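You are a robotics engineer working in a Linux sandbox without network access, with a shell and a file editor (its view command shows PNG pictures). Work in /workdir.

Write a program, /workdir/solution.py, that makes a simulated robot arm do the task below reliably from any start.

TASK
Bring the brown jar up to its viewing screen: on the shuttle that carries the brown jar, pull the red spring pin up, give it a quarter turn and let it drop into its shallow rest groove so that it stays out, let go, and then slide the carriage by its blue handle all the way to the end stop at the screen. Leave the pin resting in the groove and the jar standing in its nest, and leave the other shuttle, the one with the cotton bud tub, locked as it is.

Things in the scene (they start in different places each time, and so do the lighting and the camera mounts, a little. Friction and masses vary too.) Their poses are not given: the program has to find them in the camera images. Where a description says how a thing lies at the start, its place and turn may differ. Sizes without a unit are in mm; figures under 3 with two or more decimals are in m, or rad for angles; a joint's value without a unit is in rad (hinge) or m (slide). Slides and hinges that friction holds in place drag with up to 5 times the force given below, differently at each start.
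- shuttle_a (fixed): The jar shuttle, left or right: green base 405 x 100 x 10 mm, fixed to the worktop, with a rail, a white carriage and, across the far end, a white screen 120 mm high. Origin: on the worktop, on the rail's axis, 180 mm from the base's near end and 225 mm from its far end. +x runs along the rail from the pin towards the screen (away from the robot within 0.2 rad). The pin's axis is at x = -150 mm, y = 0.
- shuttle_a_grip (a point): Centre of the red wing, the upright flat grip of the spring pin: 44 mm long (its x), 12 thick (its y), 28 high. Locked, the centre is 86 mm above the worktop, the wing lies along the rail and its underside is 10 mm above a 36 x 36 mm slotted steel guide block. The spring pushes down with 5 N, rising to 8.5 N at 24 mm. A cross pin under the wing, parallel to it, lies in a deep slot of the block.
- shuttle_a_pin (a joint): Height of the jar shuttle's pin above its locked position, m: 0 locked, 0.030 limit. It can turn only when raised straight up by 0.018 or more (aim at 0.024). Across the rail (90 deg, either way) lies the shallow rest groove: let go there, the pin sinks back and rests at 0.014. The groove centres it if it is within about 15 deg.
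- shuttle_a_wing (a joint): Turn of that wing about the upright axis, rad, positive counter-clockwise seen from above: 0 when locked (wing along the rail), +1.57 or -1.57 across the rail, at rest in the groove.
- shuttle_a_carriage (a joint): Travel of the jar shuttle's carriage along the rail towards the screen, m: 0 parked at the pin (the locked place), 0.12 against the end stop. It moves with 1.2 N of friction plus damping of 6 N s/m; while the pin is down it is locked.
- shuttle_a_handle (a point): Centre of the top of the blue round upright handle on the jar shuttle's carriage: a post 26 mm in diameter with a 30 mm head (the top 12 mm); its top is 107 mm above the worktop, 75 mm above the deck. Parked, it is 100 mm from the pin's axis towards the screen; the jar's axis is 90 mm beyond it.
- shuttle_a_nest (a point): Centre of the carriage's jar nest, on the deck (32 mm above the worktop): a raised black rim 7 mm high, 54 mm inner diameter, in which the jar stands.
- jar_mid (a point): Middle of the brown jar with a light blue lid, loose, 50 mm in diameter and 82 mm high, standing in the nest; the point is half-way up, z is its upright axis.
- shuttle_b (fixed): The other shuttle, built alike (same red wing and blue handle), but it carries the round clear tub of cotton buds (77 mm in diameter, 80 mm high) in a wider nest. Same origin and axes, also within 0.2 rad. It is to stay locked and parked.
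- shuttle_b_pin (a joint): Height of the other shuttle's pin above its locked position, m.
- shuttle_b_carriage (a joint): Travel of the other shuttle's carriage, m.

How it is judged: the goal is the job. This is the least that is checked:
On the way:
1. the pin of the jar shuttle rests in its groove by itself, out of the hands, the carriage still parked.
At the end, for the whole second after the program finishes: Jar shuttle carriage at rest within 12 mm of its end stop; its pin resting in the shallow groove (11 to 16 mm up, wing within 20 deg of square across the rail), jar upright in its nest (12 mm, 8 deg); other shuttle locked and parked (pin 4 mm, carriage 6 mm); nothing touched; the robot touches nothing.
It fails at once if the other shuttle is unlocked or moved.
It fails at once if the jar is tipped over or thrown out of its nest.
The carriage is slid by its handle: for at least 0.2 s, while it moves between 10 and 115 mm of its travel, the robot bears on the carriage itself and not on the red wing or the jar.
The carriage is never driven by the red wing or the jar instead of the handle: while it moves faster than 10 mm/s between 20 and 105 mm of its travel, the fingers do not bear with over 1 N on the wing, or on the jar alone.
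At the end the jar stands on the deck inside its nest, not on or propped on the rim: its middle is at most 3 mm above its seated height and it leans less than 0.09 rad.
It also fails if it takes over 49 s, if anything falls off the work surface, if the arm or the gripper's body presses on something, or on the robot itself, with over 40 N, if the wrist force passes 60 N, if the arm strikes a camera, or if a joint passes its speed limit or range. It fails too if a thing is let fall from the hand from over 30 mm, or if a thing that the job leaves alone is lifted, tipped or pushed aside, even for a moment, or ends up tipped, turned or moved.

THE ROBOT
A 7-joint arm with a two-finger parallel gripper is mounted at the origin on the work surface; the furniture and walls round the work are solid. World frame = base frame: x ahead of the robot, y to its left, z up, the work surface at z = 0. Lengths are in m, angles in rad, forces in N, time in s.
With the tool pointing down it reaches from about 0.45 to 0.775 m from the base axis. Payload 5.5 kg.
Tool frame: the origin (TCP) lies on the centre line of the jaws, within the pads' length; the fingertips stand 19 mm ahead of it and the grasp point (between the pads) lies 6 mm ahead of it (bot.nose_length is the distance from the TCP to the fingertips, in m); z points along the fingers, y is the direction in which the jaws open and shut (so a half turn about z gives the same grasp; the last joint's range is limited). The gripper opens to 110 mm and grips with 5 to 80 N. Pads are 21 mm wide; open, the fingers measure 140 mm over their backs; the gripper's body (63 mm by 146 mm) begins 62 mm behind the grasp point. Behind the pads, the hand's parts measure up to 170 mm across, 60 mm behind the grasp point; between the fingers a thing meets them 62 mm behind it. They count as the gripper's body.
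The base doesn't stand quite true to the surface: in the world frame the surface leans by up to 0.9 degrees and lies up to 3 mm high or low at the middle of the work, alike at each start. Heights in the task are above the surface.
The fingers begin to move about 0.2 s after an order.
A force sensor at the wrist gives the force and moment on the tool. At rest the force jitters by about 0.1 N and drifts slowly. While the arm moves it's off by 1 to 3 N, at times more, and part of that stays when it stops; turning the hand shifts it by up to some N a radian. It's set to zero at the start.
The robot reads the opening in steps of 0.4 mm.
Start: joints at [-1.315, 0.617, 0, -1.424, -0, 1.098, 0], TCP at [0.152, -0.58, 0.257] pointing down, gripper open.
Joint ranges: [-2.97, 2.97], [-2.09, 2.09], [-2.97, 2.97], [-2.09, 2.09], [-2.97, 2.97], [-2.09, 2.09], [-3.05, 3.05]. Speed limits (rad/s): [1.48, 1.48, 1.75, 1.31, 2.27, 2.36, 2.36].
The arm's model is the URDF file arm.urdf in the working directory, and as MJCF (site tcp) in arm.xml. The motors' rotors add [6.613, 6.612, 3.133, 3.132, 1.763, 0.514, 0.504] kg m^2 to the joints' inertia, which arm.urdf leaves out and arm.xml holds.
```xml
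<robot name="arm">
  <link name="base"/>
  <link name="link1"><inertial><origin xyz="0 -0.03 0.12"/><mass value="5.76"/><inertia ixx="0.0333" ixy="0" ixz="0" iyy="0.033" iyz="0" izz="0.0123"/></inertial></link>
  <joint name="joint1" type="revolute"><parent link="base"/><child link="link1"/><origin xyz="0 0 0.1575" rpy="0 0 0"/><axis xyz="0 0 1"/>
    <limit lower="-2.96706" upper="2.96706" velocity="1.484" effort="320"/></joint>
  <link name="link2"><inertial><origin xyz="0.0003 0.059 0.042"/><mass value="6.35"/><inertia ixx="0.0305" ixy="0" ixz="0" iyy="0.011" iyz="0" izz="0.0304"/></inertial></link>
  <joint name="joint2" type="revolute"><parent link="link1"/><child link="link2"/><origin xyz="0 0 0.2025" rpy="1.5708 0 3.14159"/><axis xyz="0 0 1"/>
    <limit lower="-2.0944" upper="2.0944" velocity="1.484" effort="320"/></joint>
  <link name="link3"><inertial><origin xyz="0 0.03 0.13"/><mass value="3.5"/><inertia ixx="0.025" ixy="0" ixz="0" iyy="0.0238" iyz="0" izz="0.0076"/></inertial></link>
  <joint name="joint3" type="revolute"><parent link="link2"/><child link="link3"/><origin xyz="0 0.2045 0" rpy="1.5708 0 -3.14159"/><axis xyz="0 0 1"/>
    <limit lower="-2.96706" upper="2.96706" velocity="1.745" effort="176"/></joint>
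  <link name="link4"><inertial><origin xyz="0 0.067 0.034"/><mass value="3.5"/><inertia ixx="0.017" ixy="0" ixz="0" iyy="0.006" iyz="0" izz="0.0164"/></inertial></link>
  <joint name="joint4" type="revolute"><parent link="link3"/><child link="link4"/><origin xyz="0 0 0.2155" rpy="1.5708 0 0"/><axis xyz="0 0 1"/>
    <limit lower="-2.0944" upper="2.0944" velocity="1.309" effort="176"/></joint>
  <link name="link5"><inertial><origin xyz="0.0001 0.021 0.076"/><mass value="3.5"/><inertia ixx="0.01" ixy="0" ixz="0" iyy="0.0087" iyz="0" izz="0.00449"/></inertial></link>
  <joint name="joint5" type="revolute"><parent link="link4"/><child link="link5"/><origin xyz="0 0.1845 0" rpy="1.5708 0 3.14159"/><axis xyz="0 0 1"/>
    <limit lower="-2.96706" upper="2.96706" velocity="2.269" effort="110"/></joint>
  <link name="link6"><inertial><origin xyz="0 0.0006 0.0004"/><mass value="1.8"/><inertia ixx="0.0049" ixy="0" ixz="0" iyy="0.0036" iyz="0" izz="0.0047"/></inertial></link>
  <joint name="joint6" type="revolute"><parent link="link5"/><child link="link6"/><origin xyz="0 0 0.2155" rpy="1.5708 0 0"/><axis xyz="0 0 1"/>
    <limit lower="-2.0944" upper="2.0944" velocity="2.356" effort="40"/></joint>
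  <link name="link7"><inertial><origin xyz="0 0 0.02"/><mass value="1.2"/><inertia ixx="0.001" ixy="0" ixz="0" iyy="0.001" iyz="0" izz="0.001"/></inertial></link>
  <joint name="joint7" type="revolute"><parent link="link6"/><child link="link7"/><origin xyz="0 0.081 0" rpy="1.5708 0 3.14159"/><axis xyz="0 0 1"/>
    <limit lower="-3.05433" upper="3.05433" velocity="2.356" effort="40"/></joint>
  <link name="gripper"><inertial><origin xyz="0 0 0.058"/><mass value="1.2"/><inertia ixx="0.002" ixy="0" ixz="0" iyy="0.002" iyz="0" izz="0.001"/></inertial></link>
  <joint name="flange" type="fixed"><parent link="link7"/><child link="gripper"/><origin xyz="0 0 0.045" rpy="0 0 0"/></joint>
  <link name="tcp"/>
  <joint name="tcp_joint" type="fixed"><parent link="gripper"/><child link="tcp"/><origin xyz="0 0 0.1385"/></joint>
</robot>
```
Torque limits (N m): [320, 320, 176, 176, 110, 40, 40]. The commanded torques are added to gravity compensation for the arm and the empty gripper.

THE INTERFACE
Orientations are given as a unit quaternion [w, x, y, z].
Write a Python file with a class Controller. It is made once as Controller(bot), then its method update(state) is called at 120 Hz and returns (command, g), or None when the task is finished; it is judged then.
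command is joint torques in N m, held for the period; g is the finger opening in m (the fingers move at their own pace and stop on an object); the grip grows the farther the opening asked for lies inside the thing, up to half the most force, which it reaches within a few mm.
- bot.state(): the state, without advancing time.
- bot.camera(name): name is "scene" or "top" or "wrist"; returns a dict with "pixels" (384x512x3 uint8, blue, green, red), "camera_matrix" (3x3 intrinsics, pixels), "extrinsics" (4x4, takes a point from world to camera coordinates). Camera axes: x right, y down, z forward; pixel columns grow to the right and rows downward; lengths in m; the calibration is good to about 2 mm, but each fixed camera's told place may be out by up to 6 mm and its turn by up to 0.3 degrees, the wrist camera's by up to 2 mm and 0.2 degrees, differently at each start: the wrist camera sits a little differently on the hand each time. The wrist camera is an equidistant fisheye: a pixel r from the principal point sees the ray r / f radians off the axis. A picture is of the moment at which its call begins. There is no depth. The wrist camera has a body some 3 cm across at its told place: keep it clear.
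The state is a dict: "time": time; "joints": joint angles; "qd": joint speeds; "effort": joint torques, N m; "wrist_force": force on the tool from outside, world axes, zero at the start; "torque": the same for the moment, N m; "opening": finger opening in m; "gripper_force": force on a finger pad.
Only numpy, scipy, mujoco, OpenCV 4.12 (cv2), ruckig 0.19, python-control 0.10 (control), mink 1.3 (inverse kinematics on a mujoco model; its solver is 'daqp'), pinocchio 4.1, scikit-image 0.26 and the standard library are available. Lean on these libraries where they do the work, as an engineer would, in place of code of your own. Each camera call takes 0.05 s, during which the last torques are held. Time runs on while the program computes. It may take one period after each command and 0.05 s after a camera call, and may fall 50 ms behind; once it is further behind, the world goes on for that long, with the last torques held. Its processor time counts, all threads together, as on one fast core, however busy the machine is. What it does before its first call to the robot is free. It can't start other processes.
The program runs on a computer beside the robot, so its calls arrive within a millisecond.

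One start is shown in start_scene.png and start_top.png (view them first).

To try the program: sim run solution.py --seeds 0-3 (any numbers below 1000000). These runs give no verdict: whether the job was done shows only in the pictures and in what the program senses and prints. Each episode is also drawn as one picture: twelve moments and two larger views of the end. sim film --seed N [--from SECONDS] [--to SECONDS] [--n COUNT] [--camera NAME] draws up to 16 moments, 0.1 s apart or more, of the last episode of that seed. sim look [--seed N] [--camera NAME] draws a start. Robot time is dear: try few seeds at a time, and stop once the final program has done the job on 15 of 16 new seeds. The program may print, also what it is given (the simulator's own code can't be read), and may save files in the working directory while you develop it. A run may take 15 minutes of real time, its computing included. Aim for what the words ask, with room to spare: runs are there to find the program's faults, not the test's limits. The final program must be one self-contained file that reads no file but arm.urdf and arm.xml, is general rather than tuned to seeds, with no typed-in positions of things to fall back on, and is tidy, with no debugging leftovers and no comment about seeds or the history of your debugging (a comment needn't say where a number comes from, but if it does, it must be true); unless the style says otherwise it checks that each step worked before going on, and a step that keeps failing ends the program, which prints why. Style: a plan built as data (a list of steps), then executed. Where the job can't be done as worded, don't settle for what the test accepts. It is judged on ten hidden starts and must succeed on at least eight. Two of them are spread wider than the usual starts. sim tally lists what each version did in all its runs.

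```bash
cd /workdir; ls -la; cat arm.xml; sim --help
```

View /workdir/start_scene.png

View /workdir/start_top.png

```text
total 500
drwxr-xr-x  3 agent agent   4096 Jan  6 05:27 .
drwxr-xr-x 23 root  root    4096 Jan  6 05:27 ..
-rw-r--r--  1 agent agent   3287 Jan  1  1970 arm.urdf
-rw-r--r--  1 agent agent   2241 Jan  1  1970 arm.xml
drwxr-xr-x  2 agent agent   4096 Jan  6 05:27 pics
-rw-r--r--  1 agent agent 306456 Jan  1  1970 start_scene.png
-rw-r--r--  1 agent agent 180287 Jan  1  1970 start_top.png
<mujoco model="arm">
  <compiler angle="radian" eulerseq="XYZ"/>
  <worldbody>
    <body name="link1" pos="0 0 0.1575" euler="0 0 0">
      <joint name="joint1" axis="0 0 1" range="-2.96706 2.96706" armature="6.61"/>
      <inertial pos="0 -0.03 0.12" mass="5.76" fullinertia="0.0333 0.033 0.0123 0 0 0"/>
      <body name="link2" pos="0 0 0.2025" euler="1.5708 0 3.14159">
        <joint name="joint2" axis="0 0 1" range="-2.0944 2.0944" armature="6.61"/>
        <inertial pos="0.0003 0.059 0.042" mass="6.35" fullinertia="0.0305 0.011 0.0304 0 0 0"/>
        <body name="link3" pos="0 0.2045 0" euler="1.5708 0 -3.14159">
          <joint name="joint3" axis="0 0 1" range="-2.96706 2.96706" armature="3.13"/>
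          <inertial pos="0 0.03 0.13" mass="3.5" fullinertia="0.025 0.0238 0.0076 0 0 0"/>
          <body name="link4" pos="0 0 0.2155" euler="1.5708 0 0">
            <joint name="joint4" axis="0 0 1" range="-2.0944 2.0944" armature="3.13"/>
            <inertial pos="0 0.067 0.034" mass="3.5" fullinertia="0.017 0.006 0.0164 0 0 0"/>
            <body name="link5" pos="0 0.1845 0" euler="1.5708 0 3.14159">
              <joint name="joint5" axis="0 0 1" range="-2.96706 2.96706" armature="1.76"/>
              <inertial pos="0.0001 0.021 0.076" mass="3.5" fullinertia="0.01 0.0087 0.00449 0 0 0"/>
              <body name="link6" pos="0 0 0.2155" euler="1.5708 0 0">
                <joint name="joint6" axis="0 0 1" range="-2.0944 2.0944" armature="0.514"/>
                <inertial pos="0 0.0006 0.0004" mass="1.8" fullinertia="0.0049 0.0036 0.0047 0 0 0"/>
                <body name="link7" pos="0 0.081 0" euler="1.5708 0 3.14159">
                  <joint name="joint7" axis="0 0 1" range="-3.05433 3.05433" armature="0.504"/>
                  <inertial pos="0 0 0.02" mass="1.2" fullinertia="0.001 0.001 0.001 0 0 0"/>
                  <body name="gripper" pos="0 0 0.045" euler="0 0 0">
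                    <inertial pos="0 0 0.058" mass="1.2" diaginertia="0.002 0.002 0.001"/>
                    <site name="tcp" pos="0 0 0.1385"/>
                  </body>
                </body>
              </body>
            </body>
          </body>
        </body>
      </body>
    </body>
  </worldbody>
</mujoco>usage: sim [-h] {run,look,film,tally} ...

positional arguments:
  {run,look,film,tally}

options:
  -h, --help            show this help message and exit
```

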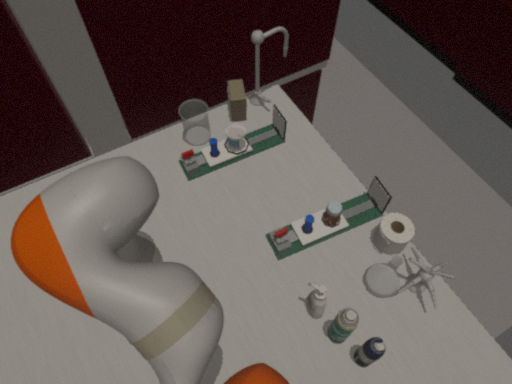

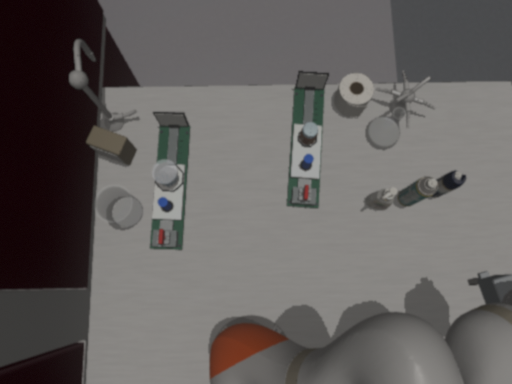

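```bash
cd /workdir; for c in run look film tally; do sim $c -h; done; sim look --seed 1; sim look --seed 1 --camera wrist; ls pics; nproc; python3 -c "import cv2,mujoco;print(mujoco.__version__)"
```

```text
usage: sim run [-h] [--seeds SEEDS] [--film] program

positional arguments:
  program

options:
  -h, --help     show this help message and exit
  --seeds SEEDS
  --film
usage: sim look [-h] [--seed SEED] [--camera CAMERA]

options:
  -h, --help       show this help message and exit
  --seed SEED
  --camera CAMERA
usage: sim film [-h] [--seed SEED] [--from START] [--to STOP] [--n N]
                [--camera CAMERA]

options:
  -h, --help       show this help message and exit
  --seed SEED
  --from START
  --to STOP
  --n N
  --camera CAMERA
usage: sim tally [-h] [program]

positional arguments:
  program

options:
  -h, --help  show this help message and exit
picture: /workdir/pics/look_1.png
picture: /workdir/pics/look_2.png
look_1.png
look_2.png
4
3.10.0
```

View /workdir/pics/look_1.png

View /workdir/pics/look_2.png

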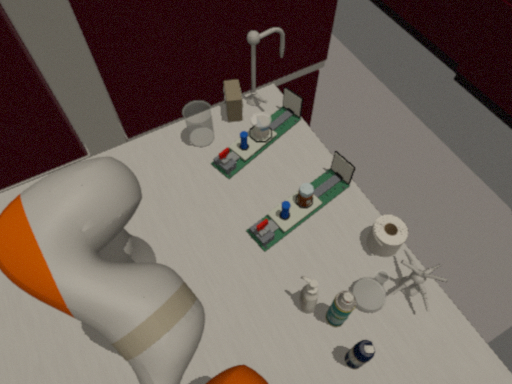

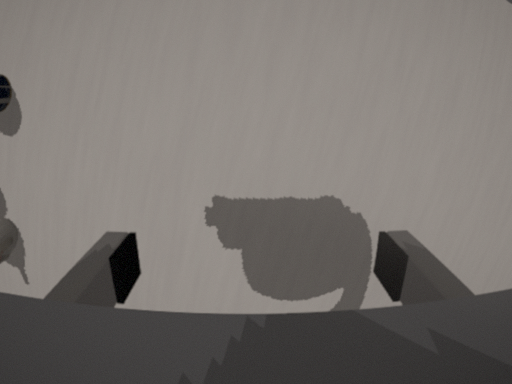

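```bash
cd /workdir; mkdir -p dev data; for s in 2 3 4 5 6 7 8 9 10; do sim look --seed $s --camera top; done
cat > dev/dump.py <<'E'
import numpy as np, pickle, time
class Controller:
    def __init__(s,bot):
        s.bot=bot
        d={n:bot.camera(n) for n in('top','scene','wrist')}
        d['state']=bot.state()
        np.set_printoptions(precision=4,suppress=True)
        for n in('top','scene','wrist'): print(n,d[n].keys(),d[n]['camera_matrix'],np.linalg.inv(d[n]['extrinsics']))
        print(d['state'],bot.nose_length,[a for a in dir(bot) if a[0]!='_'])
        pickle.dump(d,open('data/start_%d.pkl'%int(time.time()*10),'wb'))
    def update(s,st): return None
E
sim run dev/dump.py --seeds 0; ls data pics
python3 -c "
import cv2,numpy as np
im=[cv2.imread('pics/look_%d.png'%i) for i in range(3,12)]
cv2.imwrite('dev/m.png',np.vstack([np.hstack(im[i:i+3]) for i in (0,3,6)]))"
```

View /workdir/dev/m.png

```text
picture: /workdir/pics/look_3.png
picture: /workdir/pics/look_4.png
picture: /workdir/pics/look_5.png
picture: /workdir/pics/look_6.png
picture: /workdir/pics/look_7.png
picture: /workdir/pics/look_8.png
picture: /workdir/pics/look_9.png
picture: /workdir/pics/look_10.png
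picture: /workdir/pics/look_11.png
seed 0: ran (1.45 s)
  peaks (forces smoothed over 0.04 s; joint_speed as a share of its limit): {'wrist_N': 0.45, 'joint_speed': 0.01}
  printed:
    top dict_keys(['pixels', 'camera_matrix', 'extrinsics']) [[442.9451   0.     251.7966]
     [  0.     442.9451 194.0823]
     [  0.       0.       1.    ]] [[ 0.0026 -0.983   0.1838  0.2552]
     [-1.     -0.0034 -0.004   0.0077]
     [ 0.0046 -0.1837 -0.983   1.3793]
     [ 0.      0.      0.      1.    ]]
    scene dict_keys(['pixels', 'camera_matrix', 'extrinsics']) [[401.9485   0.     255.005 ]
     [  0.     401.9485 190.226 ]
     [  0.       0.       1.    ]] [[ 0.8722 -0.4305  0.232   0.1572]
     [-0.4884 -0.741   0.4609 -0.6408]
     [-0.0265 -0.5154 -0.8566  1.2317]
     [ 0.      0.      0.      1.    ]]
    wrist dict_keys(['pixels', 'camera_matrix', 'extrinsics']) [[342.7156   0.     248.116 ]
     [  0.     342.7156 188.9047]
     [  0.       0.       1.    ]] [[-0.9675 -0.244  -0.0664  0.1746]
     [-0.2528  0.9331  0.2557 -0.6441]
     [-0.0004  0.2642 -0.9645  0.375 ]
     [ 0.      0.      0.      1.    ]]
    {'time': 0.15, 'joints': array([-1.315 ,  0.6179,  0.    , -1.4248,  0.    ,  1.0983,  0.    ]), 'qd': array([-0.0042, -0.002 ,  0.0002, -0.0022,  0.0015, -0.0022,  0.0023]), 'effort': array([  0.5723, -60.2485,  -0.1685,  24.6706,  -0.5845,   0.0857,
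             0.0442]), 'wrist_force': array([-0.0109,  0.0676, -0.0497]), 'torque': array([-0.0039, -0.0136,  0.0055]), 'gripper_force': 0.0, 'opening': 0.110466} 0.019 ['Unreachable', 'camera', 'nose_length', 'state']
1 run
data:
start_17992133894.pkl

pics:
look_1.png
look_10.png
look_11.png
look_2.png
look_3.png
look_4.png
look_5.png
look_6.png
look_7.png
look_8.png
look_9.png
```

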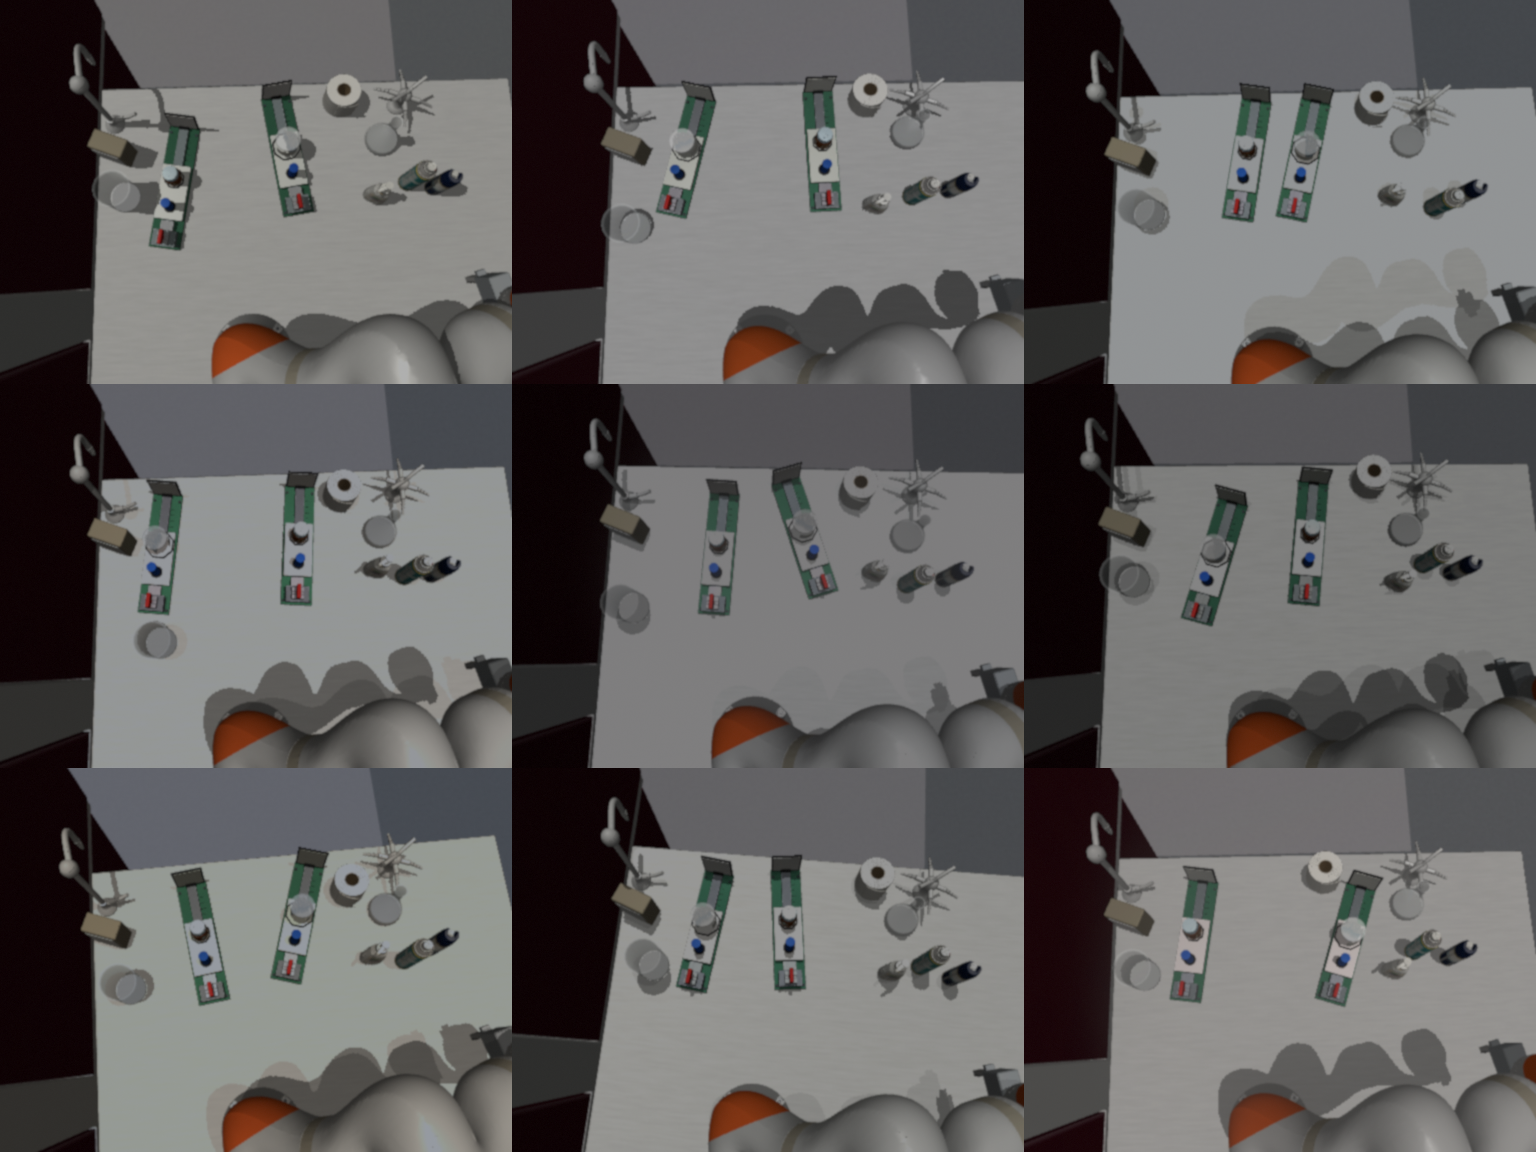

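```bash
cd /workdir; python3 -c "
import cv2,numpy as np,pickle,glob,mujoco
d=pickle.load(open(glob.glob('data/start*')[0],'rb'))
a=cv2.resize(d['top']['pixels'][60:260,80:480],None,fx=3.5,fy=3.5,interpolation=cv2.INTER_CUBIC)
b=cv2.resize(d['scene']['pixels'][70:370,160:440],None,fx=3.5,fy=3.5,interpolation=cv2.INTER_CUBIC)
cv2.imwrite('dev/a.png',a);cv2.imwrite('dev/b.png',b)
m=mujoco.MjModel.from_xml_path('arm.xml');D=mujoco.MjData(m);D.qpos[:]=d['state']['joints'];mujoco.mj_forward(m,D)
T=np.eye(4);T[:3,:3]=D.site_xmat[0].reshape(3,3);T[:3,3]=D.site_xpos[0]
np.set_printoptions(precision=4,suppress=True);print(T);print(np.linalg.inv(T)@np.linalg.inv(d['wrist']['extrinsics']));print(D.qfrc_bias)
"
```

View /workdir/dev/a.png

View /workdir/dev/b.png

```text
[[-0.253   0.9675  0.0002  0.1517]
 [ 0.9675  0.253  -0.0006 -0.5802]
 [-0.0006  0.     -1.      0.256 ]
 [ 0.      0.      0.      1.    ]]
[[ 0.0002  0.9643  0.2648 -0.0676]
 [-1.      0.0001  0.0004  0.0059]
 [ 0.0004 -0.2648  0.9643 -0.1189]
 [ 0.      0.      0.      1.    ]]
[  0.     -60.1988  -0.4931  24.699   -0.6359  -0.0021  -0.    ]
```

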